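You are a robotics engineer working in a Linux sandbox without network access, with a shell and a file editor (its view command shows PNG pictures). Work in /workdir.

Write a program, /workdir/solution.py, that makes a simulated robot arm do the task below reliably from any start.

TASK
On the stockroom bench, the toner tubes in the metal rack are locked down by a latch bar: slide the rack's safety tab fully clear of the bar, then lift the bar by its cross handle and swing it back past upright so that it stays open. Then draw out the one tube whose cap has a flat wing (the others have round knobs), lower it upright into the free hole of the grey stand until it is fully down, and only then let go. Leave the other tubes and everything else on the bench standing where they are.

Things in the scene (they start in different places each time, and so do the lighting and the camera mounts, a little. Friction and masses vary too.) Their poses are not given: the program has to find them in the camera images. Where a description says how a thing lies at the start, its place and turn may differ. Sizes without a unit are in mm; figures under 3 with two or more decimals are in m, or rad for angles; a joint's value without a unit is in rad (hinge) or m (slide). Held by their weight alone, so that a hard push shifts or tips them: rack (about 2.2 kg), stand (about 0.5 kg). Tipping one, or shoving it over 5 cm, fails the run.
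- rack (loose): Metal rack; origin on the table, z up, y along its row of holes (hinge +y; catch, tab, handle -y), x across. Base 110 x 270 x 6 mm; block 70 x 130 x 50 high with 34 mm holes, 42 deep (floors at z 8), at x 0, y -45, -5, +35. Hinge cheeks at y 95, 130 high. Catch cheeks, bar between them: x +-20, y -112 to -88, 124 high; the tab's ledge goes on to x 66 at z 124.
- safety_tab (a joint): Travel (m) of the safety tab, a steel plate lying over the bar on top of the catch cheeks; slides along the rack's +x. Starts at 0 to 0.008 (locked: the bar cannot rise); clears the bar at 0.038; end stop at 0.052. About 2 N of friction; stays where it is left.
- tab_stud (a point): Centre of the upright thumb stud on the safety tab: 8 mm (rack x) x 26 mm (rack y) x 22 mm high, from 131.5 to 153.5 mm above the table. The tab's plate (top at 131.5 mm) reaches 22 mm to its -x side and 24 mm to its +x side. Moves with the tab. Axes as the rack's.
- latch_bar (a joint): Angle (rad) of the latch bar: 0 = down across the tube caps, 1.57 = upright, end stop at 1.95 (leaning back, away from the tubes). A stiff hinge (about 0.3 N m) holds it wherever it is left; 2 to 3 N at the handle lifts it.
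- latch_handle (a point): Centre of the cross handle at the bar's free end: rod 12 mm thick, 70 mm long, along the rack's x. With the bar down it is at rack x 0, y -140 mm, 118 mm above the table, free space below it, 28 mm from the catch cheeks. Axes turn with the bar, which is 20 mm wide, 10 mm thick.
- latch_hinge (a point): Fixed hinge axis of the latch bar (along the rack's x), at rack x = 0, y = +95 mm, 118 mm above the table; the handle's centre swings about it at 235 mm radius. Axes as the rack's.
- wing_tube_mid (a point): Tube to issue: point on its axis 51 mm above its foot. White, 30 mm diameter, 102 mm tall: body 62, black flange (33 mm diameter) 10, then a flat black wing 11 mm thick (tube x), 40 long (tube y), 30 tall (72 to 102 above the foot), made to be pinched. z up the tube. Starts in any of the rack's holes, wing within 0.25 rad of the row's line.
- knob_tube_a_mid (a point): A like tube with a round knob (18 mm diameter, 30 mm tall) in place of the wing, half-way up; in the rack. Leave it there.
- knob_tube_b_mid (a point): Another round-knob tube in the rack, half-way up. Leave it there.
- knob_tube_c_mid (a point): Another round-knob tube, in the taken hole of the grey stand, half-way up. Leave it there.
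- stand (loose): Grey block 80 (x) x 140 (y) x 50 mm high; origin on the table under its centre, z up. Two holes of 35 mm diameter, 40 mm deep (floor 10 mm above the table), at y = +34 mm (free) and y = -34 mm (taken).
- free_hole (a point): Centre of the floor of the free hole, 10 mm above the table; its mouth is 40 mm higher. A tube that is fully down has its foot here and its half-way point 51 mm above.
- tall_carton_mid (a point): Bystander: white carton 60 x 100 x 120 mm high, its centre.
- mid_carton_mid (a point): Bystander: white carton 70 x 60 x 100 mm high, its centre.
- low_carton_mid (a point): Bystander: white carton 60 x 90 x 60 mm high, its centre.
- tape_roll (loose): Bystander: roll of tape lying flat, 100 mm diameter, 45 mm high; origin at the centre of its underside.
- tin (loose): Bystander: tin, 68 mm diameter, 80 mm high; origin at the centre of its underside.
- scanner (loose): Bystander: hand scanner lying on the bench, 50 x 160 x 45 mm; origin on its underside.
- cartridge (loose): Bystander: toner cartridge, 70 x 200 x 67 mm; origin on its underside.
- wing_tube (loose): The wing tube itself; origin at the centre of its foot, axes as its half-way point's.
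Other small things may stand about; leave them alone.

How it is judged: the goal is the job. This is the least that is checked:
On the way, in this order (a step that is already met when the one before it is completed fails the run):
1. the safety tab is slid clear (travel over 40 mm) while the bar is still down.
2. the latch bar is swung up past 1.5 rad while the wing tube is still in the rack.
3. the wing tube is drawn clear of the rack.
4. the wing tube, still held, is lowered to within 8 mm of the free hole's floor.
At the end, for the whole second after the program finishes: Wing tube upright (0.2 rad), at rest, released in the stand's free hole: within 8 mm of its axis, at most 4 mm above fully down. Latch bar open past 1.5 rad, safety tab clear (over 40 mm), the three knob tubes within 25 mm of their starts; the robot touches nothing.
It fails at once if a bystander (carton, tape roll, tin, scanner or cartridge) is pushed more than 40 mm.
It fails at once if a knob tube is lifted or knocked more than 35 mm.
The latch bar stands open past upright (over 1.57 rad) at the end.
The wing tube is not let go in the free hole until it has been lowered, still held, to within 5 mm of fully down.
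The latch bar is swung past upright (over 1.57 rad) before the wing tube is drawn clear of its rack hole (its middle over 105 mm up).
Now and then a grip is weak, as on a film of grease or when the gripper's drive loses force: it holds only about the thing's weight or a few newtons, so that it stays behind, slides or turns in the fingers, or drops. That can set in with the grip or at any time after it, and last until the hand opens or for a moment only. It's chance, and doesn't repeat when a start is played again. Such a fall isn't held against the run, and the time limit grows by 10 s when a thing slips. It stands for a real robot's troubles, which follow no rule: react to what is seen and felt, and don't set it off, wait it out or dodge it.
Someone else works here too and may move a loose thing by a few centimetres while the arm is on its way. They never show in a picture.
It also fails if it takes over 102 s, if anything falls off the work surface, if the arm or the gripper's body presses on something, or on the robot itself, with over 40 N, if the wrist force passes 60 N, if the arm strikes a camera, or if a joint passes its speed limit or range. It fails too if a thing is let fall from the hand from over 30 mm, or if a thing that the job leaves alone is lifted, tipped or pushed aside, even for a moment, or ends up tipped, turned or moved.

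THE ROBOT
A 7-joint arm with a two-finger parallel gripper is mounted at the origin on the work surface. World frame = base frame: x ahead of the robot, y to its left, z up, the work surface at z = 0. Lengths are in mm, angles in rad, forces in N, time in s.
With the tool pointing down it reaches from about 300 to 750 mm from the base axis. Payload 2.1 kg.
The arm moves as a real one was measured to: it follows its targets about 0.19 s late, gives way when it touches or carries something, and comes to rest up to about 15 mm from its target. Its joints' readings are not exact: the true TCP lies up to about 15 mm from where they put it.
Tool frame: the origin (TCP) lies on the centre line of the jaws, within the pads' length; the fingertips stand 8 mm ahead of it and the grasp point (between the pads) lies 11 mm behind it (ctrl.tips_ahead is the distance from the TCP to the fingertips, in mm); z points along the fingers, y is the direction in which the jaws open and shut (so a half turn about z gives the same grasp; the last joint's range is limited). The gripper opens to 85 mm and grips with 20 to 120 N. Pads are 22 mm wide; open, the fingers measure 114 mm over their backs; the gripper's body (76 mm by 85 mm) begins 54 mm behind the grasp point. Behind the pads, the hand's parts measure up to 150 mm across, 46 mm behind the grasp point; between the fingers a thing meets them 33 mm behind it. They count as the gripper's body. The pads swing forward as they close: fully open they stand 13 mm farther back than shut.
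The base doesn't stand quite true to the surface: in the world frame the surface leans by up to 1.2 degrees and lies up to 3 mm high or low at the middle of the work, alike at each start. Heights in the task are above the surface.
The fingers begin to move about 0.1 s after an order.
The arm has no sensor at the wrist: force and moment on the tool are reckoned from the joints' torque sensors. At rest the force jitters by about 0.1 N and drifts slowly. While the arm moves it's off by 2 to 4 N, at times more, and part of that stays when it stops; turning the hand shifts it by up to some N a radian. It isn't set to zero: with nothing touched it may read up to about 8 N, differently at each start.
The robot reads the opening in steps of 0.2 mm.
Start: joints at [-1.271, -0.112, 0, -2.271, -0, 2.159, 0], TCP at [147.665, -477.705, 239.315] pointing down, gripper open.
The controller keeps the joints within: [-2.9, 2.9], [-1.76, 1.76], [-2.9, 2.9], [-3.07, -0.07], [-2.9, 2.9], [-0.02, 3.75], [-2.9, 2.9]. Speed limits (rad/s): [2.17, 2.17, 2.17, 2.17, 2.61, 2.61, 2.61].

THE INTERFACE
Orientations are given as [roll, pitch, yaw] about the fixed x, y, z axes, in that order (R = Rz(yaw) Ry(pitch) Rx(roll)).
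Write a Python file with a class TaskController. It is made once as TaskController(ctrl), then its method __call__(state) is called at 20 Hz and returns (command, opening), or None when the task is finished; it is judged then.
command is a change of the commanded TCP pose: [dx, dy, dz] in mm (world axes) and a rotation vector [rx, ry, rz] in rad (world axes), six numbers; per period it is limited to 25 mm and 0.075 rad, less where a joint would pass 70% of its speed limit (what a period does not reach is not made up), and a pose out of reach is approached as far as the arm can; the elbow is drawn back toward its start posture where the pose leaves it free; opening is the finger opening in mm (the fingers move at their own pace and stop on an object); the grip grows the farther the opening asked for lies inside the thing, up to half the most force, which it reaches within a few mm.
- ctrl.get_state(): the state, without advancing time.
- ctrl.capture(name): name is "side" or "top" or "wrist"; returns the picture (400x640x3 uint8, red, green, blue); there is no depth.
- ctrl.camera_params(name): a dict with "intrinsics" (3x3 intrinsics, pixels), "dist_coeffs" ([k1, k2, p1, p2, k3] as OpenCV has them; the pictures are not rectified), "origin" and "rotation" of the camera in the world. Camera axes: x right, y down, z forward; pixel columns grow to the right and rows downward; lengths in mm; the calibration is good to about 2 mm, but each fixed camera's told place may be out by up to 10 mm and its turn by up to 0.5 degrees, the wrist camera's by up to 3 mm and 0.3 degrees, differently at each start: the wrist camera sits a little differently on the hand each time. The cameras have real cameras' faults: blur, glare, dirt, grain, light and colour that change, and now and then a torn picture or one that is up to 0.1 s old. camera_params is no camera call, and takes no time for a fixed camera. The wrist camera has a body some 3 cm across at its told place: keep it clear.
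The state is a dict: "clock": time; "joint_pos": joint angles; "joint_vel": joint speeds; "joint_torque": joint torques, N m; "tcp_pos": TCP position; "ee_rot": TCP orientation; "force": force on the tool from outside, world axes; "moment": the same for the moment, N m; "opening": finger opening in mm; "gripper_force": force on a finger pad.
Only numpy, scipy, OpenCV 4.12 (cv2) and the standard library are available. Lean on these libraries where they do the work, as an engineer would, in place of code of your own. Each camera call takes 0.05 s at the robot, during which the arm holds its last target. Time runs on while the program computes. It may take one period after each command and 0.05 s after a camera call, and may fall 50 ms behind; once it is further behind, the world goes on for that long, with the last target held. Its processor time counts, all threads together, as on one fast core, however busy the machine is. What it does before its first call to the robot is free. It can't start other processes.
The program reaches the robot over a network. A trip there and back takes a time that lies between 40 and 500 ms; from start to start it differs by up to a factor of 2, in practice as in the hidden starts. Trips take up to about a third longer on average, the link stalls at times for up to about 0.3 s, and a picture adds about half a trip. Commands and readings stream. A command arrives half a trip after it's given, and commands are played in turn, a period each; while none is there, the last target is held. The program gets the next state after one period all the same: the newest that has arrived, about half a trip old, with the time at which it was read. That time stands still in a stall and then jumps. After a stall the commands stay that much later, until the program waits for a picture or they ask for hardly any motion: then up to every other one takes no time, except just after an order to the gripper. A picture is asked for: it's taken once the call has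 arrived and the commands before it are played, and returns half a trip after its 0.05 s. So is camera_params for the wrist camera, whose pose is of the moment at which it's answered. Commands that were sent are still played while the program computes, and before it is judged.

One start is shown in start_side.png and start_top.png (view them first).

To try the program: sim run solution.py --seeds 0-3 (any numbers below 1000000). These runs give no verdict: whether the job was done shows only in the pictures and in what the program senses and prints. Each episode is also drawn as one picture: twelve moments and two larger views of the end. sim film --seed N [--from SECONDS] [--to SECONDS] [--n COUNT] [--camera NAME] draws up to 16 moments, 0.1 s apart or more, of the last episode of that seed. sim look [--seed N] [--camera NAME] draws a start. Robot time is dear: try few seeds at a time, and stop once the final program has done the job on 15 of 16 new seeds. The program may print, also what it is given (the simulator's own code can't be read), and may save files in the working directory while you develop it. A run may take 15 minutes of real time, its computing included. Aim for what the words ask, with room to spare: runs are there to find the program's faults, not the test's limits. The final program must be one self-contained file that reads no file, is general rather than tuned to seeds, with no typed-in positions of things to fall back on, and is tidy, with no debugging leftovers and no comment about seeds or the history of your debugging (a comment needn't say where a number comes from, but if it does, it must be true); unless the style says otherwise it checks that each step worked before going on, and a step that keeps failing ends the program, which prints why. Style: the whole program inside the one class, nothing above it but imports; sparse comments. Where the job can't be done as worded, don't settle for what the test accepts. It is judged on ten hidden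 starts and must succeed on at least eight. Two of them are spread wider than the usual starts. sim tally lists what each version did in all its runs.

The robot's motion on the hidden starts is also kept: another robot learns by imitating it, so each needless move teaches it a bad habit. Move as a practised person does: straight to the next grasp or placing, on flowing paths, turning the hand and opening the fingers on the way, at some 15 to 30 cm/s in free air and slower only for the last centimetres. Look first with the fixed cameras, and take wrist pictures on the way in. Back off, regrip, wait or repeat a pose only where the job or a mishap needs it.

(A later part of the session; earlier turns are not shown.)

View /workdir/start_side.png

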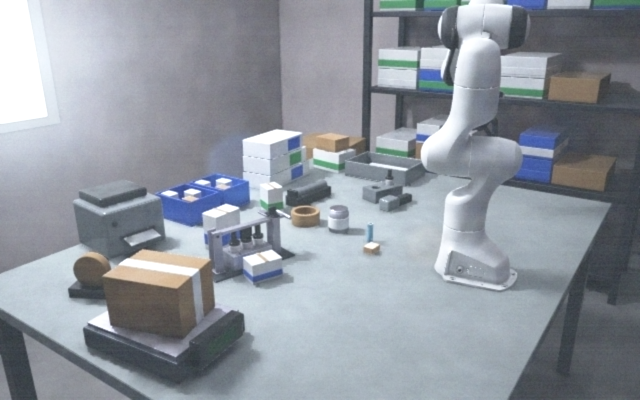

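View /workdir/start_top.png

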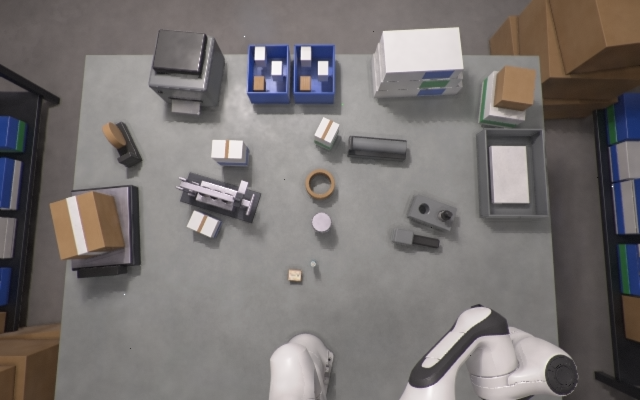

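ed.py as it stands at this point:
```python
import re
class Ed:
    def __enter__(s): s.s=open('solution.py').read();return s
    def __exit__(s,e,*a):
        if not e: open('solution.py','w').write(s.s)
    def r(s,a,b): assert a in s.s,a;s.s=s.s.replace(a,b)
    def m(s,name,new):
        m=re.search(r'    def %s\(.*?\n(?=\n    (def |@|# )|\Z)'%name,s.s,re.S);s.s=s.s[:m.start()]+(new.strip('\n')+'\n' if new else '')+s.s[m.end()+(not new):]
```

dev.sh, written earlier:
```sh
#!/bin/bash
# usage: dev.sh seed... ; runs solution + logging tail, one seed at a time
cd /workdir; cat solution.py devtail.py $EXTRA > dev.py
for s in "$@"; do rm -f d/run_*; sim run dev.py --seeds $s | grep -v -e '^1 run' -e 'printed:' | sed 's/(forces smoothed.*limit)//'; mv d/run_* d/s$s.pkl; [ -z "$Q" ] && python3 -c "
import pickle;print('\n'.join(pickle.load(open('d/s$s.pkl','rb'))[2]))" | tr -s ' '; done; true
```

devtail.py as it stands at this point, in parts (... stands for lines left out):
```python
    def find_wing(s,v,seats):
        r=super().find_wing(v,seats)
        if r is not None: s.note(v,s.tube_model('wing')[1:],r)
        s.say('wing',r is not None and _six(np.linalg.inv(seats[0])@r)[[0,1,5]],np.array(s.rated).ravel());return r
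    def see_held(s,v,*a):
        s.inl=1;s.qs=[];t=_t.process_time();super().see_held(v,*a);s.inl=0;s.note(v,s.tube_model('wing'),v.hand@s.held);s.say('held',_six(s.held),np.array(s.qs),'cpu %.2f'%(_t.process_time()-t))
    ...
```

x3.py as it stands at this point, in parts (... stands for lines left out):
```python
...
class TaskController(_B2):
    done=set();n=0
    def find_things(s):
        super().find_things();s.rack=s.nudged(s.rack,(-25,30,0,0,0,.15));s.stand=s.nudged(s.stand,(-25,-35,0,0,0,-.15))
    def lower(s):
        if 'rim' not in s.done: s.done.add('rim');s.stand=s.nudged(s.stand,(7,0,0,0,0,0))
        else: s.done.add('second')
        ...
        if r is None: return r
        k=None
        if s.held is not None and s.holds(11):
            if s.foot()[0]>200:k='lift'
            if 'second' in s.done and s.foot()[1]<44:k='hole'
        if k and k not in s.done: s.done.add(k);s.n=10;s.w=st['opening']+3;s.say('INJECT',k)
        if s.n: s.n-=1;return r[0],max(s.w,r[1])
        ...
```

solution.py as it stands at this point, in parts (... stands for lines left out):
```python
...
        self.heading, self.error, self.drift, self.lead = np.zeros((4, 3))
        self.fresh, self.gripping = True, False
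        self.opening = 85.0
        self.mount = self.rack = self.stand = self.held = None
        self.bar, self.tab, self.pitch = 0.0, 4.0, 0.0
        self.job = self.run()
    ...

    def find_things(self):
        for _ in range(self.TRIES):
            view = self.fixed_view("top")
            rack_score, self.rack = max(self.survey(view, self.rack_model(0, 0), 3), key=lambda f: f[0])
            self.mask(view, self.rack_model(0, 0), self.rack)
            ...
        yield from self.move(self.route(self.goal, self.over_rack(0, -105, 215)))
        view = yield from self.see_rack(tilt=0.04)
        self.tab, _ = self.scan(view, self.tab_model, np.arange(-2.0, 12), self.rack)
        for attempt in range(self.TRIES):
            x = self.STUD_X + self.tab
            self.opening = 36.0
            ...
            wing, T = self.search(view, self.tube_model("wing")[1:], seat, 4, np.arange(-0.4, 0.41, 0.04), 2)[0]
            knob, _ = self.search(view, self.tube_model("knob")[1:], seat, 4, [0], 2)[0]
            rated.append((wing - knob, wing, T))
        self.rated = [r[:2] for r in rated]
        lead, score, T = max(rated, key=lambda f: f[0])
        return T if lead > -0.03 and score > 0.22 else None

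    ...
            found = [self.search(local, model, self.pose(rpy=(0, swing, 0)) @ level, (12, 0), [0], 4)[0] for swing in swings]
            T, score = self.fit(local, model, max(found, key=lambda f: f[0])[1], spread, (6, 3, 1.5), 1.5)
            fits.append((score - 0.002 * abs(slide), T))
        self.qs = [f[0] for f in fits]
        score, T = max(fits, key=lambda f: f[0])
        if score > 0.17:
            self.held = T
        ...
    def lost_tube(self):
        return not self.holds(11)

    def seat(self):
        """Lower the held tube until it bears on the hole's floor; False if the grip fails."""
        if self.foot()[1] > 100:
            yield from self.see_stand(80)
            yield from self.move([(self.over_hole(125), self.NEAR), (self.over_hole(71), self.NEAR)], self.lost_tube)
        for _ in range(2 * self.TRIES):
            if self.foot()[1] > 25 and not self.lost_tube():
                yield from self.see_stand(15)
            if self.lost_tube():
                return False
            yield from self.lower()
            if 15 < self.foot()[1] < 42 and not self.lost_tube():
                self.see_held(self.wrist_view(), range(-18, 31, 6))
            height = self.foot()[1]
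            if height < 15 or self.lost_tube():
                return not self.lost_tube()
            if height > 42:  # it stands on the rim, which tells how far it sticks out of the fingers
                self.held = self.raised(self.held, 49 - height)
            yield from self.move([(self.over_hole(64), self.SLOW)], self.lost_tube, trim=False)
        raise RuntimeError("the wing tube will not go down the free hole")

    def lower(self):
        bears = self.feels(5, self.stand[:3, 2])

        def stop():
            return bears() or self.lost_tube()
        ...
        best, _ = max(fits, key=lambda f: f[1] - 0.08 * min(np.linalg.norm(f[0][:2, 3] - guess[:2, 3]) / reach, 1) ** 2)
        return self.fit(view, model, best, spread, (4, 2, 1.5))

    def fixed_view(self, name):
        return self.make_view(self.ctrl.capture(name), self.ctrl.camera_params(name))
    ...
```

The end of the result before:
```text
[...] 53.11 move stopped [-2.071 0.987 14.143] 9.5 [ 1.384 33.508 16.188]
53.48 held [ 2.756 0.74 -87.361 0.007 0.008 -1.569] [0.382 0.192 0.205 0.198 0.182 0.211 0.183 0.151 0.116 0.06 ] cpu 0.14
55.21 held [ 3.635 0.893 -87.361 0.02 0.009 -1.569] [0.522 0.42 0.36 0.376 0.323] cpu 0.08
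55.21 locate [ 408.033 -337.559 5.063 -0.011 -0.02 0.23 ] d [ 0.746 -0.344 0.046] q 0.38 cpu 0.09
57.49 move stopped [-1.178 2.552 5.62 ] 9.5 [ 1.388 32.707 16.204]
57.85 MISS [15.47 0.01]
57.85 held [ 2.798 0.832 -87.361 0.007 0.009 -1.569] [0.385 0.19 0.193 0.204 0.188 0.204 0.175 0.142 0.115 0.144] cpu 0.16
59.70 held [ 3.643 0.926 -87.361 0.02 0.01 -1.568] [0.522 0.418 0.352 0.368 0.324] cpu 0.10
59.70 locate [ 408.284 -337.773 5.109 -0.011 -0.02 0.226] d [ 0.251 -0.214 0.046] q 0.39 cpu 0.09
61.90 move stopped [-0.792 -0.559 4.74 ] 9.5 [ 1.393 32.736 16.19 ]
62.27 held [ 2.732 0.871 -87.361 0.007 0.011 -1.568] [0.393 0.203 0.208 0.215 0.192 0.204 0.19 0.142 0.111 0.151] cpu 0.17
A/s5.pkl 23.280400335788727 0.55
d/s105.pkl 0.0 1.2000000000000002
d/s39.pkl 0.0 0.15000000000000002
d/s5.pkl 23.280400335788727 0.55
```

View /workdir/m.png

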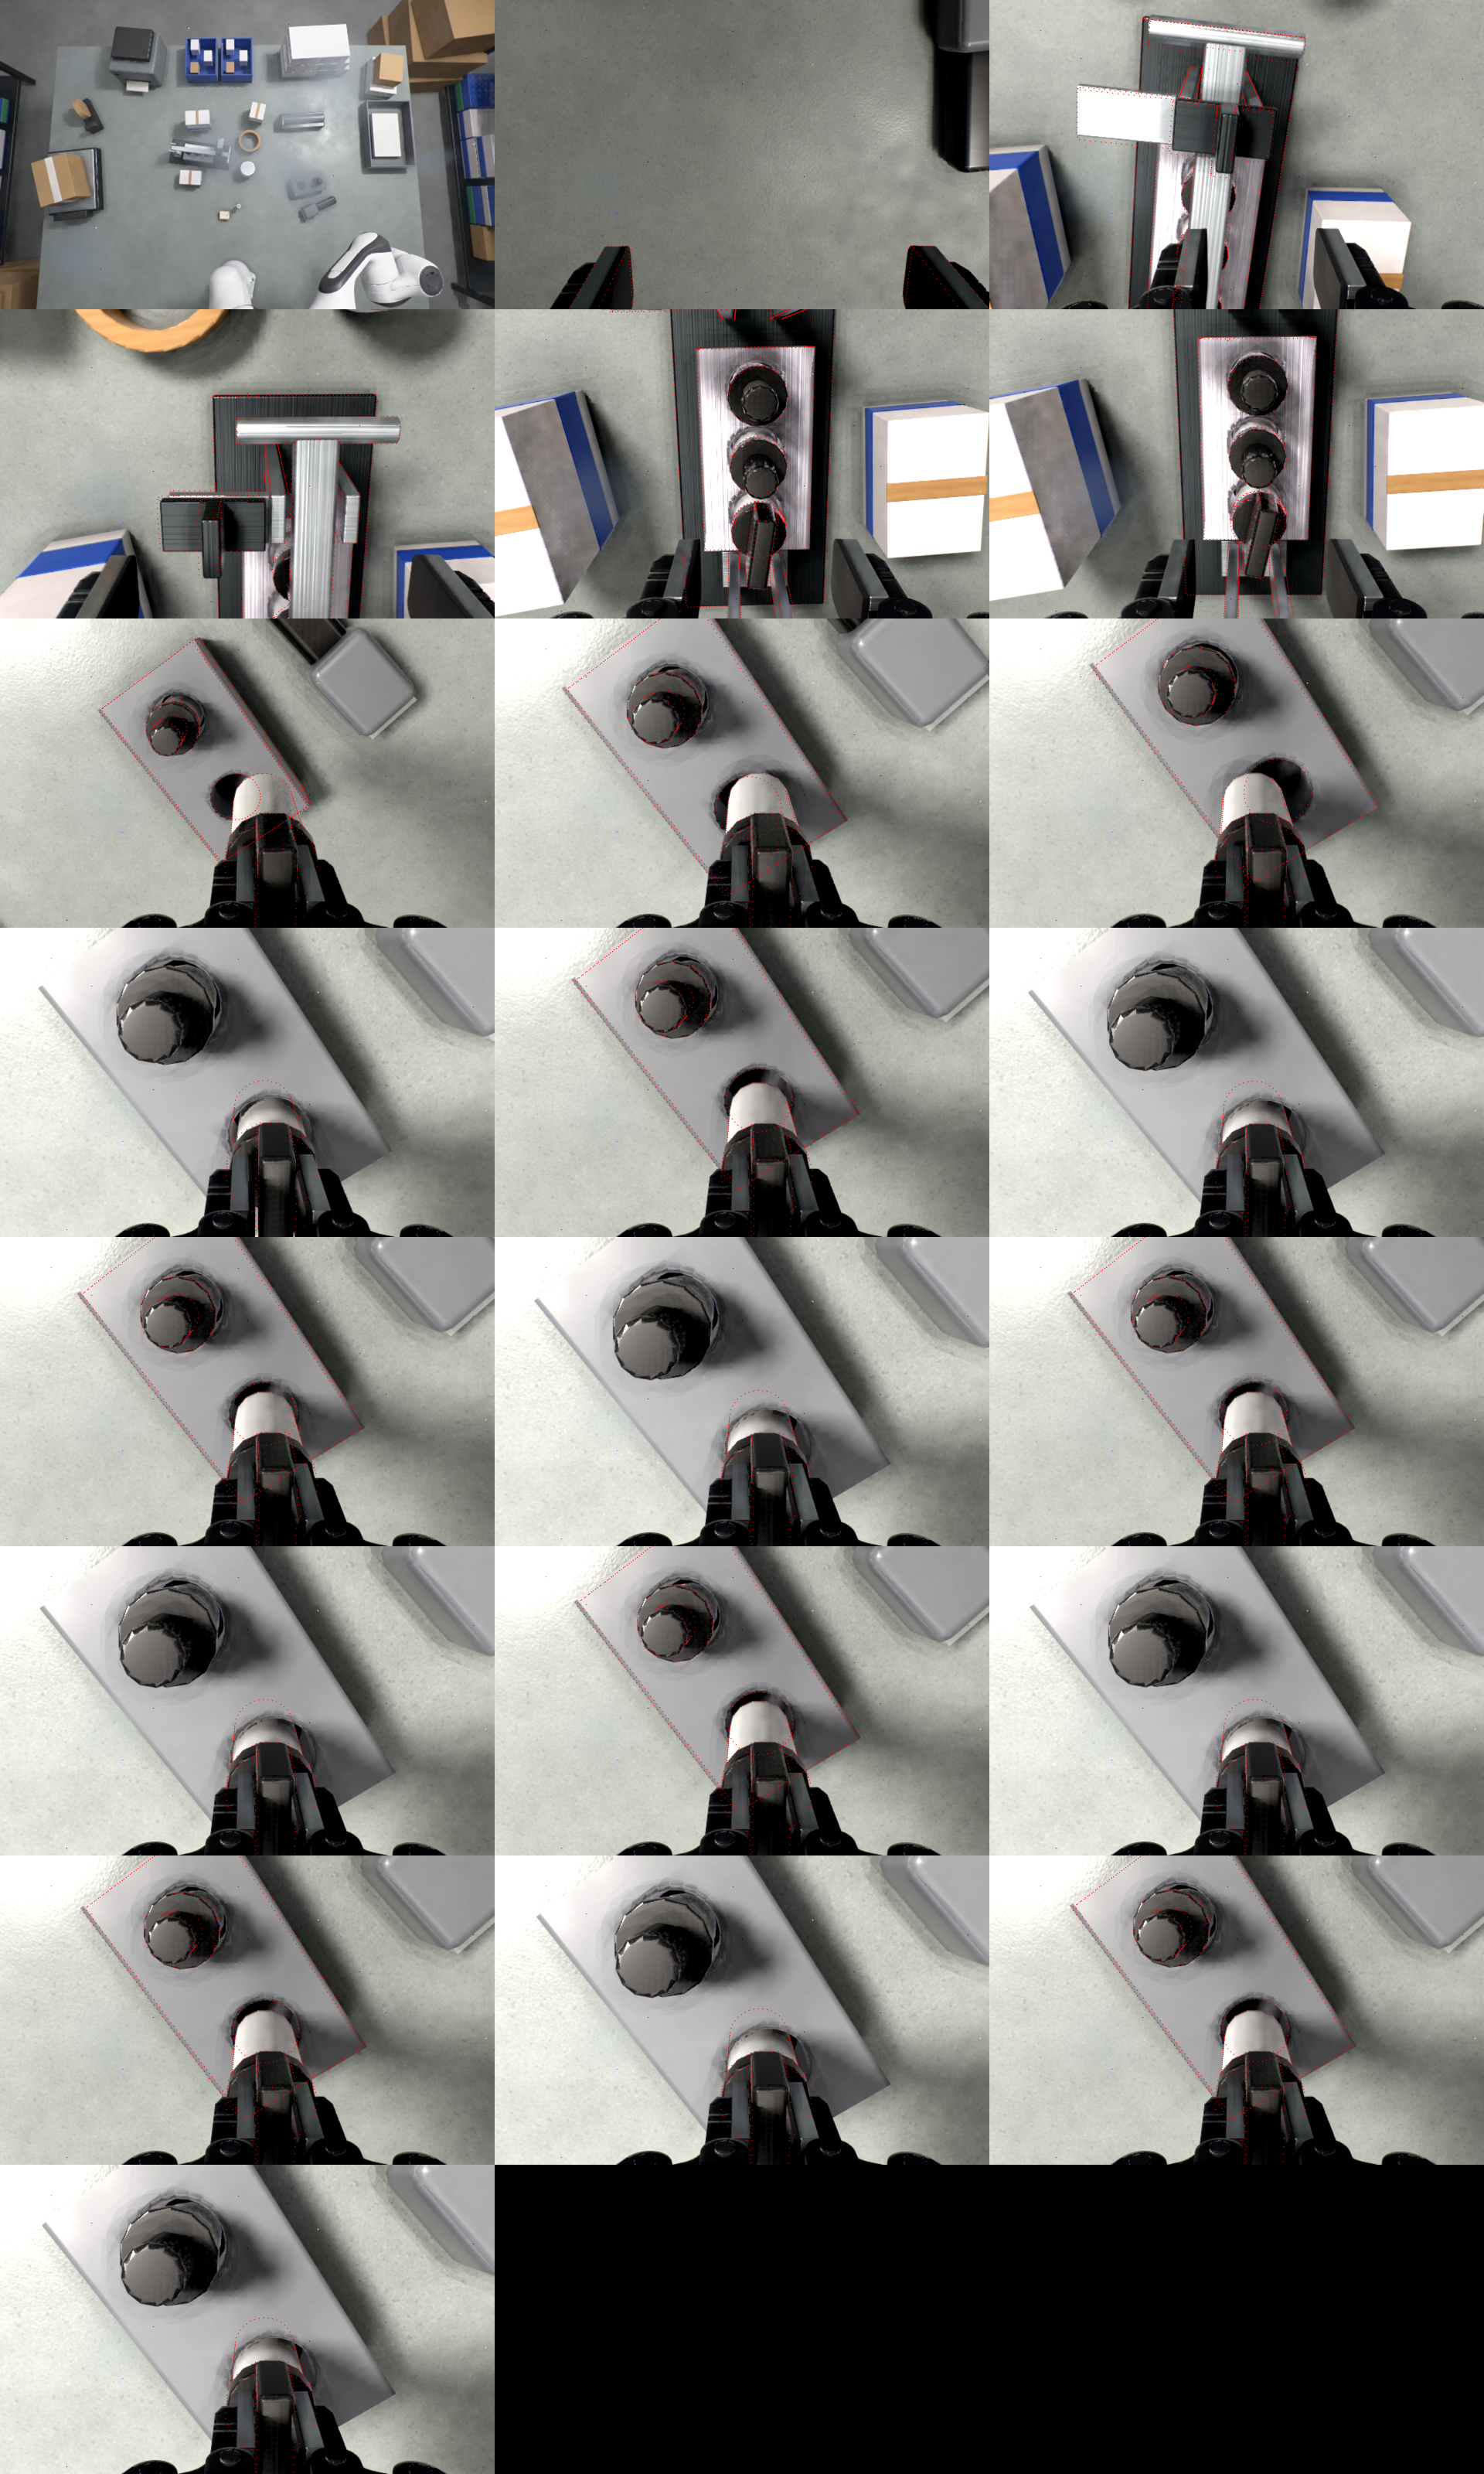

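```bash
cd /workdir; python3 - <<'E'
from ed import Ed
with Ed() as e:
    e.m('seat','''
    def seat(self):
        """Lower the held tube until it bears on the hole's floor; False if the grip fails."""
        if self.foot()[1] > 100:
            yield from self.see_stand(80)
            if (yield from self.move([(self.over_hole(125), self.NEAR), (self.over_hole(71), self.NEAR)], self.lost_tube)):
                yield from self.see_stand(15)
        bears = self.feels(5, self.stand[:3, 2])
        for _ in range(2 * self.TRIES):
            if not self.lost_tube():
                yield from self.lower(lambda: bears() or self.lost_tube())
            if self.lost_tube():
                return False
            if bears() and 18 < self.foot()[1] < 42:  # it has slid in the fingers, either way
                self.see_held(self.wrist_view(), range(-18, 31, 6))
            height = self.foot()[1]
            if height < (40 if bears() else 6):
                return True
            if bears():  # it stands on the rim, which tells how far it sticks out of the fingers
                self.held = self.raised(self.held, 50 - height)
                yield from self.move([(self.over_hole(64), self.SLOW)], self.lost_tube, trim=False)
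                yield from self.see_stand(15)
        raise RuntimeError("the wing tube will not go down the free hole")
''')
    e.m('lower','''
    def lower(self, stop):
        """Centre the foot just above the mouth, then go down."""
        if self.foot()[1] > 50:
            yield from self.move([(self.over_hole(55), 35)], stop)
            self.heading = -self.stand[:3, 2]
            for _ in range(30):
                if self.foot()[0] < 1.5 or stop():
                    break
                yield self.step()
        aim = (np.linalg.inv(self.stand) @ self.goal @ self.held)[2, 3]
        legs = ((43, 30), (22, self.SLOW), (min(aim - 5, -8), 30))
        yield from self.move([(self.over_hole(z), speed) for z, speed in legs if z < aim], stop)
        yield from self.settle()
''')
    e.r("        self.rated = [r[:2] for r in rated]\n","");e.r("        self.qs = [f[0] for f in fits]\n","")
    e.r("self.mount = self.rack","self.lens = self.mount = self.rack")
    e.m('fixed_view','');e.r('self.fixed_view("top")','self.make_view(self.ctrl.capture("top"), self.ctrl.camera_params("top"))')
    e.r("for attempt in","for _ in")
s=open('devtail.py').read().replace(",np.array(s.rated).ravel())",")");open('devtail.py','w').write(s)
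s=open('x3.py').read().replace("def lower(s)","def lower(s,a)").replace("lower()","lower(a)").replace("            if s.foot()[0]>200:k='lift'\n","").replace("s.foot()[1]<44","s.foot()[1]<50").replace("s.n=10","s.n=24").replace("(-25,-35,0","(25,35,0").replace("(-25,30,0","(25,-30,0");open('x3.py','w').write(s)
E
EXTRA=x3.py ./dev.sh 140; cat solution.py
```

```text
seed 140: ran (33.61 s, 1.56 s of it while the program computed)
  peaks : {'wrist_N': 9.05, 'joint_speed': 0.35}
    Done: the latch is open and the wing tube stands in the free hole.
seed 140 drawn, picture: /workdir/pics/film_27_140.png
0.95 fit [-0.142 -0.998 0.839] 0.42
4.78 locate [660.95 144.005 1.827 -0.018 -0.041 -0.194] d [-10.696 15.664 1.827] q 0.38 cpu 0.15
4.78 scan [5. 0.257]
6.97 grasp 8 True 6.4 62N [-0.426 1.509 3.66 0.004 0.012 0.013]
8.22 release 6.4 [ 41.289 -100.848 148.722 -0.009 0.009 1.568]
9.77 locate [660.931 144.596 5.923 -0.015 -0.036 -0.194] d [-0.019 0.591 4.097] q 0.41 cpu 0.21
9.77 scan [50. 0.464]
9.77 pitch 0.30000000000000004 665.8019587700604
11.72 grasp 70 True 69.5 18N [-0.034 1.17 0.512 0.006 0.018 -0.003]
14.93 release 69.5 [ 3.192 164.552 337.602 -0.019 -0.319 1.586]
17.47 locate [662.309 145.307 9.355 -0.021 -0.045 -0.191] d [1.377 0.711 3.431] q 0.45 cpu 0.32
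17.47 wing [ 0.157 -0.81 -0.12 ]
20.15 grasp 11 True 9.6 62N [-0.114 0.453 2.389 0.007 0.002 0.011]
23.38 held [ 1.906 0.417 -85. 0.018 0.001 -1.571] [0.399 0.4 0.377 0.342 0.303] cpu 0.10
23.38 locate [ 508.413 -242.724 11.485 -0.006 -0.024 -0.281] d [-15.297 -50.594 0.004] q 0.32 cpu 0.08
25.52 held [ 1.963 0.5 -85. 0.018 0.003 -1.57 ] [0.425 0.424 0.423 0.374 0.361] cpu 0.08
25.52 locate [ 507.165 -239.114 11.481 -0.005 -0.024 -0.258] d [-1.248 3.61 -0.003] q 0.26 cpu 0.09
26.96 move stopped [-1.818 -0.715 8.898] 9.6 [ 0.723 32.178 50.933]
28.23 held [ 2.134 0.562 -85.873 0.016 0.004 -1.57 ] [0.42 0.408 0.387 0.338 0.329] cpu 0.08
28.23 locate [ 507.567 -239.882 11.455 -0.005 -0.024 -0.275] d [-6.598 -0.768 -0.026] q 0.26 cpu 0.09
29.73 INJECT hole
30.14 move stopped [-0.427 1.827 11.69 ] 12.7 [ 2.891 33.076 31.213]
30.54 MISS [17.529 0.008]
30.54 held [-15.362 0.303 -79.773 -0.041 -0.001 -1.571] [0.043 0.077 0.092 0.114 0.146 0.186 0.182 0.155 0.127 0.096] cpu 0.19
30.54 seat True [ 5.692 16.003 38.124 -0.064 -0.008 -0.037]
30.54 release 12.7 [ -67.096 -376.622 114.837 0.016 0.012 1.45 ]
32.23 wing [-1.76 -2.219 0.04 ]
from collections import deque
from types import SimpleNamespace

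import cv2
import numpy as np
from scipy.spatial.transform import Rotation


class TaskController:
    """Unlatches the rack and moves the wing tube to the stand. Units: mm, rad, N, s.

    Things are found by matching edge models to the pictures. Hand poses are kept
    with z up and the jaws along y; the wrist camera is on the hand's -x side.
    """

    PERIOD = 0.05
    FAST, NEAR, SLOW = 270, 140, 65
    TRIES = 4
    RACK_HOLES = (-45, -5, 35)
    HINGE, BAR_RADIUS, BAR_OPEN = np.array([0, 95, 118]), 235, 1.84
    STUD_X, TAB_OPEN = -6, 51
    WING_GRIP = 85
    # How far the hand falls short, by direction of travel (outward, sideways, up).
    FRICTION = np.array([[5.0, 0, -3.5], [0, 1.0, 0], [-1.5, 0, 2.0]])

    def __init__(self, ctrl):
        cv2.setNumThreads(1)
        self.ctrl = ctrl
        self.state = ctrl.get_state()
        self.sent = self.goal = self.last_grip = self.hand()
        self.trail = deque([self.goal] * 11, 11)
        self.forces = deque([self.state["force"]] * 8, 8)
        self.grips = deque([0.0], 2)
        self.heading, self.error, self.drift, self.lead = np.zeros((4, 3))
        self.fresh, self.gripping = True, False
        self.opening = 85.0
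        self.lens = self.mount = self.rack = self.stand = self.held = None
        self.bar, self.tab, self.pitch = 0.0, 4.0, 0.0
        self.job = self.run()

    def __call__(self, state):
        self.fresh = state["clock"] > self.state["clock"]
        self.state = state
        self.forces.append(state["force"])
        self.grips.append(state["gripper_force"])
        if state["gripper_force"] > 0 and self.gripping:
            self.last_grip = self.hand()
        try:
            return next(self.job, None)
        except RuntimeError as error:
            print(f"Stopped: {error}")
            return None

    # ---------------------------------------------------------------- the job

    def run(self):
        self.find_things()
        self.calibrate_wrist()
        yield from self.slide_tab()
        view = yield from self.open_bar()
        yield from self.issue_tube(view)
        print("Done: the latch is open and the wing tube stands in the free hole.")

    def find_things(self):
        for _ in range(self.TRIES):
            view = self.make_view(self.ctrl.capture("top"), self.ctrl.camera_params("top"))
            rack_score, self.rack = max(self.survey(view, self.rack_model(0, 0), 3), key=lambda f: f[0])
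            self.mask(view, self.rack_model(0, 0), self.rack)
            stands = [(score + 0.25 * (self.darkness(view, T, (0, 34, 50)) + self.darkness(view, T, (0, -34, 85))), T)
                      for score, T in self.survey(view, self.stand_model(), 2)]
            stand_score, self.stand = max(stands, key=lambda f: f[0])
            if rack_score > 0.25 and stand_score > 0.45:
                return
        raise RuntimeError("the rack and the stand are not both to be seen from above")

    def over_rack(self, x, y, z, turn=0.0):
        """Hand pose with the jaws across the row of holes and the camera away from the hinge."""
        return self.rack @ self.pose((x, y, z), (0, 0, np.pi / 2 + turn))

    def see_rack(self, tilt=0.01, bar_known=True):
        for _ in range(self.TRIES):
            view = yield from self.look()
            if not bar_known:
                self.bar, _ = self.scan(view, self.bar_model, np.arange(max(self.bar - 0.4, 0), self.bar + 0.2, 0.005), self.rack)
            T, score = self.locate(view, self.rack_model(self.bar, self.tab), self.rack, 80, (10, 10, 10, tilt, tilt, 0.1))
            if score > 0.28:
                self.rack = T
                return view
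        raise RuntimeError("the wrist camera cannot make out the rack")

    def slide_tab(self):
        self.opening = 36.0
        yield from self.move(self.route(self.goal, self.over_rack(0, -105, 215)))
        view = yield from self.see_rack(tilt=0.04)
        self.tab, _ = self.scan(view, self.tab_model, np.arange(-2.0, 12), self.rack)
        for _ in range(self.TRIES):
            x = self.STUD_X + self.tab
            self.opening = 36.0
            path = [(self.over_rack(x, -100, 175), self.NEAR), (self.over_rack(x, -100, 146), self.SLOW)]
            if (yield from self.grasp(path, 8)):
                end = self.over_rack(self.STUD_X + self.TAB_OPEN, -100, 146)
                blocked = self.feels(7, -self.rack[:3, 0])
                yield from self.move([(end, self.SLOW)], blocked, trim=False)
                yield from self.settle()
            yield from self.release(85)
            x = self.at(np.linalg.inv(self.rack), self.state["tcp_pos"])[0]
            yield from self.move([(self.over_rack(x, -100, 156), self.NEAR), (self.over_rack(x - 25, -108, 185), self.NEAR)])
            self.tab = x - self.STUD_X
            view = yield from self.see_rack()
            self.tab, _ = self.scan(view, self.tab_model, np.arange(0.0, 56), self.rack)
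            if self.tab > 44:
                return
        raise RuntimeError("the safety tab will not slide clear")

    def over_handle(self, angle, height=0.0, pitch=None):
        """Hand pose that holds the handle by its two ends, so that it can turn between the pads."""
        centre = self.HINGE + self.BAR_RADIUS * np.array([0, -np.cos(angle), np.sin(angle)])
        pitch = (self.pitch if pitch is None else pitch) * min(angle / 1.5, 1)
        return self.raised(self.over_rack(*centre) @ self.pose(rpy=(0, -pitch, 0)), height - 14 - self.tips(70))

    def stretch(self, hand):
        """Distance from the arm's shoulder to its wrist; about 720 when the elbow is straight."""
        x, y, z = self.at(hand, (0, 0, 272))
        return np.hypot(np.hypot(x, y) - 88, z - 333)

    def swing_pitch(self):
        """How far the hand must trail behind the handle to keep the top of the swing in easy reach."""
        return min(np.arange(0, 0.81, 0.05),
                   key=lambda pitch: 40 * pitch + max(670, *(self.stretch(self.over_handle(a, 20, pitch)) for a in (1, 1.4, 1.85))))

    def handle_angle(self, hand):
        _, y, z = self.at(np.linalg.inv(self.rack) @ hand, (0, 0, 14 + self.tips(70))) - self.HINGE
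        return float(np.clip(np.arctan2(z, -y), 0, 1.95))

    def arc(self):
        """Legs of the swing. About half of the rack's apparent lean is the wrist's error, which is taken out."""
        start = self.over_handle(self.bar)[:3, 3]
        lean = np.cross((0, 0, 1), self.rack[:3, 2])
        poses = [self.over_handle(a, -2 * np.sin(a) ** 4) for a in np.linspace(self.bar, self.BAR_OPEN, 30)[1:]]
        return [(self.nudged(T, (*np.cross(-lean / 2, T[:3, 3] - start), 0, 0, 0)), 180) for T in poses]

    def open_bar(self):
        """Swing the bar back and go on to above the tubes; returns the view from there."""
        self.pitch, lead_in = self.swing_pitch(), []
        for _ in range(self.TRIES):
            path = [(self.over_handle(self.bar, height), speed, 85.0) for height, speed in ((50, self.NEAR), (25, self.NEAR), (0, self.SLOW))]
            # A light grip lets the handle turn freely; a firm one drags the rack along.
            if (yield from self.grasp(lead_in + path, 70, squeeze=0.8)):
                jammed = self.feels(14)
                if (yield from self.move(self.arc(), lambda: jammed() or not self.holds(70), trim=False)):
                    yield from self.settle()
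                self.bar = self.handle_angle(self.last_grip)
            swung = self.holds(70) and self.bar > 1.72
            yield from self.release(85)
            if not swung:
                yield from self.move([(self.raised(self.goal, 25), self.NEAR), (self.over_handle(self.bar, 55), self.NEAR)])
                yield from self.see_rack(bar_known=False)
            lead_in = []
            if self.bar > 1.72:
                off = [(self.raised(self.goal, 20), self.NEAR)] if swung else []
                yield from self.move(off + [(self.over_rack(0, 75, 350), self.FAST), (self.over_rack(0, 0, 205), self.FAST, 44.0)])
                view = yield from self.see_rack()
                if swung:
                    self.bar = self.handle_angle(self.last_grip)
                if self.bar > 1.68:
                    return view
                lead_in = [(self.over_rack(0, 20, 370), self.FAST, 85.0)]
        raise RuntimeError("the latch bar will not swing open")

    def find_wing(self, view, seats):
        """Pose of the wing tube if it stands in one of the given seats."""
        rated = []
        for seat in seats:
            wing, T = self.search(view, self.tube_model("wing")[1:], seat, 4, np.arange(-0.4, 0.41, 0.04), 2)[0]
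            knob, _ = self.search(view, self.tube_model("knob")[1:], seat, 4, [0], 2)[0]
            rated.append((wing - knob, wing, T))
        lead, score, T = max(rated, key=lambda f: f[0])
        return T if lead > -0.03 and score > 0.22 else None

    def rack_seats(self):
        return [self.rack @ self.pose((0, y, 8)) for y in self.RACK_HOLES]

    def issue_tube(self, view):
        self.stand = self.on_bench(self.stand)
        tube = self.find_wing(view, self.rack_seats())
        if tube is None:
            tube = yield from self.look_in_rack()
        for _ in range(self.TRIES):
            if tube is None:
                raise RuntimeError("the wing tube is not to be seen in the rack or the stand")
            seated = (yield from self.carry(tube)) and (yield from self.seat())
            if self.held is not None:
                tube, self.held = self.last_grip @ self.held, None
            yield from self.release(40)
            if self.off_hole(tube) < 20:
                tube = yield from self.look_in_stand()
                if seated and tube is not None:
                    return
            elif min(np.linalg.norm((tube - seat)[:2, 3]) for seat in self.rack_seats()) < 20:
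                tube = yield from self.look_in_rack()
            else:
                raise RuntimeError("the wing tube fell from the fingers on the way")
        raise RuntimeError("the wing tube keeps slipping from the fingers")

    def off_hole(self, tube):
        return np.linalg.norm(self.at(np.linalg.inv(self.stand), tube[:3, 3])[:2] - (0, 34))

    def look_in_rack(self):
        for x in (0, -20, 20):
            above = self.over_rack(x, 0, 205)
            yield from self.move([(self.raised(self.goal, max(above[2, 3] - self.goal[2, 3] - 25, 0)), self.NEAR), (above, self.NEAR, 44.0)])
            tube = self.find_wing((yield from self.see_rack()), self.rack_seats())
            if tube is not None:
                return tube

    def look_in_stand(self):
        turn = self.yaw_of(self.goal) - self.yaw_of(self.stand)
        yield from self.move([(self.stand @ self.pose((0, 34, 175), (0, 0, turn)), 1.5 * self.NEAR)])
        for _ in range(2):
            tube = self.find_wing((yield from self.look()), [self.stand @ self.pose((0, 34, 10), (0, 0, turn - np.pi / 2))])
            if tube is not None:
                return tube

    def carry(self, tube):
        """Pinch the wing and bring the tube to above the free hole; False if the grip fails."""
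        grip = tube @ self.pose((0, 0, self.WING_GRIP), (0, 0, np.pi / 2))
        path = [(self.raised(grip, 75), self.NEAR, 32.0), (self.raised(grip, 28), self.NEAR), (grip, self.SLOW)]
        if not (yield from self.grasp(path, 11)):
            return False
        self.held = np.linalg.inv(grip) @ tube
        if self.off_hole(tube) < 10:
            return True
        top = self.raised(grip, 185)
        path = [(self.raised(grip, 45), self.NEAR), (top, self.FAST)] + self.route(top, self.over_hole(150))
        return (yield from self.move(path, self.lost_tube))

    def over_hole(self, height):
        """Hand pose that has the held tube upright with its foot at this height over the free hole."""
        tube = self.stand @ self.pose((0, 34, height))
        bearing = np.arctan2(tube[1, 3], tube[0, 3])
        yaw = min(self.yaw_of(self.goal @ self.held), bearing + 0.75)  # spares the last joint's range
        return tube @ self.pose(rpy=(0, 0, yaw - self.yaw_of(tube))) @ np.linalg.inv(self.held)

    def see_held(self, view, slides):
        """Update where the tube sits in the fingers; it can slide or swing only between the pads."""
        body, *cap = self.tube_model("wing")
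        model = self.placed(np.eye(4), [body], 3 if self.foot()[1] > 42 else 0) + cap
        local = SimpleNamespace(**{**vars(view), "T": self.mount})
        spread = (4, 0.5, 0.01, 0.003, 0.05, 0.003)
        T, score = self.fit(local, model, self.held, spread, (4, 2, 1.5), 1.5)
        fits = [(1.15 * score, T)]
        for slide in slides:
            level = self.pose((0, 0, self.held[2, 3] + slide), (0, 0, -np.pi / 2))
            swings = (-0.5, -0.35, -0.2, -0.1, -0.05, 0, 0.05, 0.1, 0.2, 0.35, 0.5)
            found = [self.search(local, model, self.pose(rpy=(0, swing, 0)) @ level, (12, 0), [0], 4)[0] for swing in swings]
< truncated lines 287-519 >
...), (-112, -88), (118, 124))]
        for x in ((-20, -12), (12, 20)):
            model += [self.box(x, (-112, -88), (6, 124 if x[0] < 0 else 118), 0.5), self.box(x, (83, 107), (6, 130), 0.5)]
        return model

    def tab_model(self, travel):
        return self.placed(self.pose((self.STUD_X + travel, -100, 0)), [self.box((-22, 24), (-12, 12), (125.5, 131.5)),
                                                          self.box((-4, 4), (-13, 13), (131.5, 153.5))])

    def bar_model(self, angle):
        handle = self.placed(self.pose((0, -235, 0), (0, np.pi / 2, 0)), [self.rod(6, (-35, 35))])
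        return self.placed(self.pose((0, 95, 118), (-angle, 0, 0)), handle + [self.box((-10, 10), (-232, 0), (-5, 5))])

    def tube_model(self, cap=None):
        caps = {"wing": [self.box((-5.5, 5.5), (-20, 20), (72, 102))], "knob": [self.rod(9, (72, 102))], None: []}
        return [self.rod(14.8, (0, 62), 0.5), self.rod(16.2, (62, 72))] + caps[cap]

    def rack_model(self, angle, travel):
        model = self.frame_model() + self.bar_model(angle) + self.placed(np.eye(4), self.tab_model(travel), 0)
        for y in self.RACK_HOLES:
            model += self.placed(self.pose((0, y, 8)), self.tube_model(), 0.3)
        return model

    def tips(self, opening):
        """Height of the fingertips above the TCP."""
        return 13 * (opening / 85) ** 3 - self.ctrl.tips_ahead

    def pad_model(self):
        gap, tips = self.state["opening"] / 2, self.tips(self.state["opening"])
        return [self.box((-half, half), (side * gap, side * (gap + 7)), (tips + corner, tips + top))
                for side in (-1, 1) for half, corner, top in ((11, 3, 37), (9.5, 0, 3))]

    def stand_model(self):
        """The block with the bevels of its long edges, the free hole's rim and the knob tube."""
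        return ([self.box((-40.4, 40.4), (-70, 70), (0, 49.8)), self.box((-38.5, 38.5), (-70, 70), (49.9, 50), 0.4)]
                + self.placed(self.pose((0, 34, 0)), [self.rod(17.5, (49.6, 49.7), 2.0)])
                + self.placed(self.pose((0, -34, 10)), self.tube_model("knob"), 0.4))

    # ------------------------------------------------------------------ vision

    def make_view(self, image, params):
        grey = np.sqrt(image.astype(np.float32).mean(2) + 10)
        grey = cv2.GaussianBlur(grey, (0, 0), 0.9)
        slope = np.dstack([cv2.Sobel(grey, cv2.CV_32F, 1, 0), cv2.Sobel(grey, cv2.CV_32F, 0, 1)]) / 8
        noise = max(0.12, 3 * float(np.median(np.abs(slope[::4, ::4]))))
        return SimpleNamespace(image=image, slope=slope, noise=noise, K=params["intrinsics"], dist=params["dist_coeffs"],
                               T=self.pose(params["origin"], params["rotation"]), clear=np.ones(grey.shape, np.uint8), fields={})

    def project(self, view, points):
        p = (points - view.T[:3, 3]) @ view.T[:3, :3]
        xy = p[..., :2] / np.maximum(p[..., 2:], 1)
        r2 = np.minimum((xy ** 2).sum(-1, keepdims=True), 1.5)
        k1, k2, _, _, k3 = view.dist
        return xy * (1 + r2 * (k1 + r2 * (k2 + r2 * k3))) * np.diag(view.K)[:2] + view.K[:2, 2]

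    def edges(self, view, model, T, step):
        """Points, tangents and weights along the model's edges that the camera can see."""
        eye = self.at(np.linalg.inv(T), view.T[:3, 3])
        rows = []
        for is_round, frame, half, weight in model:
            if not weight:
                continue
            lines, parts = [], []
            e = (eye - frame[:3, 3]) @ frame[:3, :3]
            if is_round:
                a = np.linspace(0, 2 * np.pi, int(2 * np.pi * half[0] / step) + 4, endpoint=False)
                c, s, one = np.cos(a), np.sin(a), np.ones(len(a))
                for z in (-half[2], half[2]):
                    faces = (c * e[0] + s * e[1] > half[0]) * 1 + (e[2] / z > 1)
                    parts.append(np.stack([half[0] * c, half[0] * s, z * one, -s, c, 0 * one, faces], 1))
                side = np.arccos(half[0] / max(np.hypot(e[0], e[1]), half[0]))
                for b in np.arctan2(e[1], e[0]) + np.array([-side, side]):
                    lines.append((half * (np.cos(b), np.sin(b), 0), 2, int(side > 0)))
            else:
                for axis in range(3):
                    for signs in ((1, 1), (1, -1), (-1, 1), (-1, -1)):
                        corner = np.zeros(3)
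                        corner[[axis - 1, axis - 2]] = signs
                        lines.append((half * corner, axis, (e * corner > half).sum()))
            for centre, axis, faces in lines:
                if faces:
                    n = int(2 * half[axis] / step + 0.5)
                    part = np.zeros((n, 7))
                    part[:, :3], part[:, 3 + axis], part[:, 6] = centre, 1, faces
                    part[:, axis] = half[axis] * ((2 * np.arange(n) + 1) / max(n, 1) - 1)
                    parts.append(part)
            part = np.vstack(parts)
            part = part[part[:, 6] > 0]
            # An outline (one face in sight) shows better than a crease (two faces).
            rows.append(np.column_stack([self.at(frame, part[:, :3]), part[:, 3:6] @ frame[:3, :3].T, weight / part[:, 6] ** 1.5]))
        rows = np.vstack(rows)
        for is_round, frame, half, _ in model:
            if half.min() < 0.3:  # a mere line on a surface hides nothing
                continue
            p = (rows[:, :3] - frame[:3, 3]) @ frame[:3, :3]
            d = (eye - rows[:, :3]) @ frame[:3, :3] + 1e-9
            inner = half - 0.3
            t0, t1 = (-inner - p) / d, (inner - p) / d
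            enter, leave = np.minimum(t0, t1), np.maximum(t0, t1)
            if is_round:
                a, b = (d[:, :2] ** 2).sum(1), (p[:, :2] * d[:, :2]).sum(1)
                root = np.sqrt(np.maximum(b * b - a * ((p[:, :2] ** 2).sum(1) - inner[0] ** 2), 0))
                enter[:, :2], leave[:, :2] = ((-b - root) / a)[:, None], ((-b + root) / a)[:, None]
            rows = rows[np.maximum(enter.max(1), 0) >= leave.min(1)]
        return rows

    def outline(self, view, rows, T):
        """Pixels, unit normals and weights of edge points; hidden ones weigh nothing."""
        uv = self.project(view, self.at(T, rows[:, :3]))
        along = self.project(view, self.at(T, rows[:, :3] + rows[:, 3:6])) - uv
        length = np.linalg.norm(along, axis=1) + 1e-9
        weight = rows[:, 6] * np.minimum(length / np.median(length), 1)
        return uv, along[:, ::-1] * (1, -1) / length[:, None], weight

    @staticmethod
    def sample(image, uv, mode=cv2.INTER_LINEAR):
        return cv2.remap(image, uv.astype(np.float32), None, mode)

    @staticmethod
    def field(view, shrink):
        """Edge directions as doubled angles, which makes them blind to which side is the brighter."""
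        if shrink not in view.fields:
            gx, gy = cv2.split(view.slope)
            power = gx * gx + gy * gy
            norm = view.clear / (power + 0.3 * cv2.blur(power, (15, 15)) + view.noise ** 2)
            field = cv2.merge([(gx * gx - gy * gy) * norm, 2 * gx * gy * norm])
            field = cv2.resize(field, None, fx=1 / shrink, fy=1 / shrink, interpolation=cv2.INTER_AREA)
            view.fields[shrink] = cv2.GaussianBlur(field, (0, 0), 0.7)
        return view.fields[shrink]

    def search(self, view, model, guess, reach, turns, shrink):
        """Slide the model over the bench around a guess; the best pose for each turn, best first."""
        field = self.field(view, shrink)
        centre = self.at(guess, np.mean([frame[:3, 3] for _, frame, _, w in model if w], axis=0))
        cell = shrink * np.linalg.norm(centre - view.T[:3, 3]) / view.K[0, 0]
        rows = self.edges(view, model, guess, max(4, 2 * cell))
        offsets = [np.arange(-(r // cell), r // cell + 1) * cell for r in np.broadcast_to(reach, 2)]
        shifts = np.stack(np.meshgrid(*offsets), -1).reshape(-1, 2).astype(np.float32)
        found = []
        for turn in turns:
            T = self.nudged(guess, (0, 0, 0, 0, 0, turn))
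            uv, n, w = self.outline(view, rows, T)
            p = self.at(T, rows[:, :3])
            flow = np.array([(self.project(view, p + d) - uv).ravel() for d in np.eye(3)[:2]], np.float32)
            pixels = (shifts @ (flow / shrink) + np.float32((uv.ravel() + 0.5) / shrink - 0.5)).reshape(len(shifts), -1, 2)
            wanted = np.column_stack([n[:, 0] ** 2 - n[:, 1] ** 2, 2 * n[:, 0] * n[:, 1]]) * (w / w.sum())[:, None]
            score = self.sample(field, pixels, cv2.INTER_NEAREST).reshape(len(shifts), -1) @ wanted.ravel().astype(np.float32)
            found.append((score.max(), self.nudged(T, (*shifts[score.argmax()], 0, 0, 0, 0))))
        return sorted(found, key=lambda f: -f[0])

    def fit(self, view, model, T, spread, bands=(8, 5, 3, 2, 1.5), step=2.5):
        """Pull the model onto the picture's edges; returns the pose and how well it matches (0 to 1)."""
        rows = self.edges(view, model, T, step)
        moved, stiffness = np.zeros(6), np.diag(1 / np.square(spread))
        for band in np.repeat(bands, 2):
            uv, n, w = self.outline(view, rows, T)
            w = w * self.sample(view.clear, uv[None], cv2.INTER_NEAREST)[0]
            offsets = np.arange(-int(2 * band) - 1, int(2 * band) + 2)
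            slope = self.sample(view.slope, uv[:, None] + offsets[:, None] * n[:, None])
            across = np.abs(slope[..., 0] * n[:, :1] + slope[..., 1] * n[:, 1:])
            along = np.abs(slope[..., 0] * n[:, 1:] - slope[..., 1] * n[:, :1])[:, 1:-1]
            before, here, after = across[:, :-2], across[:, 1:-1], across[:, 2:]
            peak = (here >= before) & (here > after) & (here > 2 * along) & (here > 0.6 * view.noise)
            gap = offsets[1:-1] + peak * (after - before) / np.maximum(4 * here - 2 * before - 2 * after, 1e-6)
            merit = peak * here / (here + 3 * view.noise) * np.exp(-0.5 * (gap / band) ** 2)
            best = np.arange(len(uv)), merit.argmax(1)
            gap, merit = gap[best], merit[best]
            p = self.at(T, rows[:, :3])
            J = np.column_stack([((self.project(view, p + d) - uv) * n).sum(1) for d in np.eye(3)])
            J = np.hstack([J, np.cross(p - T[:3, 3], J)])
            change = np.zeros(6)
            for _ in range(3):
                trust = w * merit / (1 + ((gap - J @ change) / (0.6 * band)) ** 2) / (2 * band ** 2)
                change = np.linalg.solve(J.T * trust @ J + stiffness, J.T @ (trust * gap) - stiffness @ moved)
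            T, moved = self.nudged(T, change), moved + change
        return T, float(w @ merit / (0.75 * w.sum() + 0.25 * rows[:, 6].sum()))

    def survey(self, view, model, shrink):
        """Likely poses of a thing anywhere in the arm's reach, with their scores."""
        rough, found, tried = [], [], []
        for x in (400, 630):
            for y in (-400, -135, 135, 400):
                rough += self.search(view, model, self.pose((x, y, 0)), (120, 140), np.arange(-0.9, 0.91, 0.1), shrink)
        for _, T in sorted(rough, key=lambda f: -f[0]):
            if len(tried) < 8 and all(np.linalg.norm(T[:2, 3] - p) > 20 for p in tried):
                tried.append(T[:2, 3])
                found.append(self.search(view, model, T, 15, np.arange(-0.1, 0.11, 0.05), 1)[0])
        return found

    def darkness(self, view, T, centre):
        """Near 1 where a spot is darker than an even ring around it."""
        a = np.linspace(0, 2 * np.pi, 16, endpoint=False)
        circles = np.multiply.outer((7, 27), np.column_stack([np.cos(a), np.sin(a), 0 * a]))
        spot, ring = self.sample(view.image, self.project(view, self.at(T, circles + centre))).mean(2)
        depth = np.median(ring) - spot.mean()
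        return depth / (abs(depth) + 2 * ring.std() + 3)

    def scan(self, view, model_of, values, T):
        """The joint value whose model matches the picture best, and its score."""
        scores = [self.search(view, model_of(value), T, 1.5, [0], 2)[0][0] for value in values]
        return values[np.argmax(scores)], max(scores)

    def locate(self, view, model, guess, reach, spread):
        """Pose of a thing in a wrist picture, and its score; moves beyond `reach` need strong evidence."""
        found = self.search(view, model, guess, 75, np.arange(-0.3, 0.31, 0.05), 9)
        fits = [self.fit(view, model, T, spread, (14, 8, 4, 2), 5) for T in [guess] + [T for _, T in found[:4]]]
        best, _ = max(fits, key=lambda f: f[1] - 0.08 * min(np.linalg.norm(f[0][:2, 3] - guess[:2, 3]) / reach, 1) ** 2)
        return self.fit(view, model, best, spread, (4, 2, 1.5))

    def calibrate_wrist(self):
        """Correct the camera's told place on the hand by where it sees the pads."""
        image = self.ctrl.capture("wrist")
        self.lens = self.ctrl.camera_params("wrist")
        self.state = self.ctrl.get_state()
        view = self.make_view(image, self.lens)
        view.T = self.mount = np.linalg.inv(self.hand()) @ view.T
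        found = [self.search(view, self.pad_model(), self.pose((0, 0, z)), 5, [0], 2)[0] for z in (-3, -1.5, 0, 1.5, 3)]
        T, score = self.fit(view, self.pad_model(), max(found, key=lambda f: f[0])[1], (2, 2, 2, 1e-4, 1e-4, 1e-4), (4, 2, 1.5), 0.7)
        if score > 0.25 and np.abs(T[:3, 3]).max() < 5:
            self.mount = np.linalg.inv(T) @ self.mount

    def look(self):
        """A wrist picture in free air. A hand that rests far from its target has lost commands at a limit."""
        yield from self.settle()
        view = self.wrist_view()
        miss = self.between(self.hand(), self.sent)
        if np.linalg.norm(miss[:3]) > 20 or np.linalg.norm(miss[3:]) > 0.1:
            self.sent = self.goal = self.hand()
            self.relax()
        return view

    def wrist_view(self):
        before = self.hand()
        image = self.ctrl.capture("wrist")
        self.state = self.ctrl.get_state()
        self.trail.extend([self.goal] * 5)
        view = self.make_view(image, self.lens)
        view.hand = self.nudged(before, 0.75 * self.between(before, self.hand()))
        view.T = view.hand @ self.mount
        gap, tips = self.state["opening"] / 2, self.tips(self.state["opening"])
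        links = [self.box((-13, 13), (side * (gap + 5), side * (gap + 21)), (tips + 16, tips + 60)) for side in (-1, 1)]
        self.mask(view, self.pad_model() + links, view.hand)
        return view

    def mask(self, view, model, T):
        a = np.linspace(0, 2 * np.pi, 16, endpoint=False) + 0.1
        ring = np.column_stack([np.cos(a), np.sin(a)])
        for is_round, frame, half, _ in model:
            corners = [(*xy, z) for xy in (ring if is_round else np.sign(ring)) for z in (-1, 1)]
            uv = self.project(view, self.at(T @ frame, corners * (half + 1.5)))
            cv2.fillConvexPoly(view.clear, cv2.convexHull(uv.astype(np.int32)), 0)
        view.fields.clear()
```

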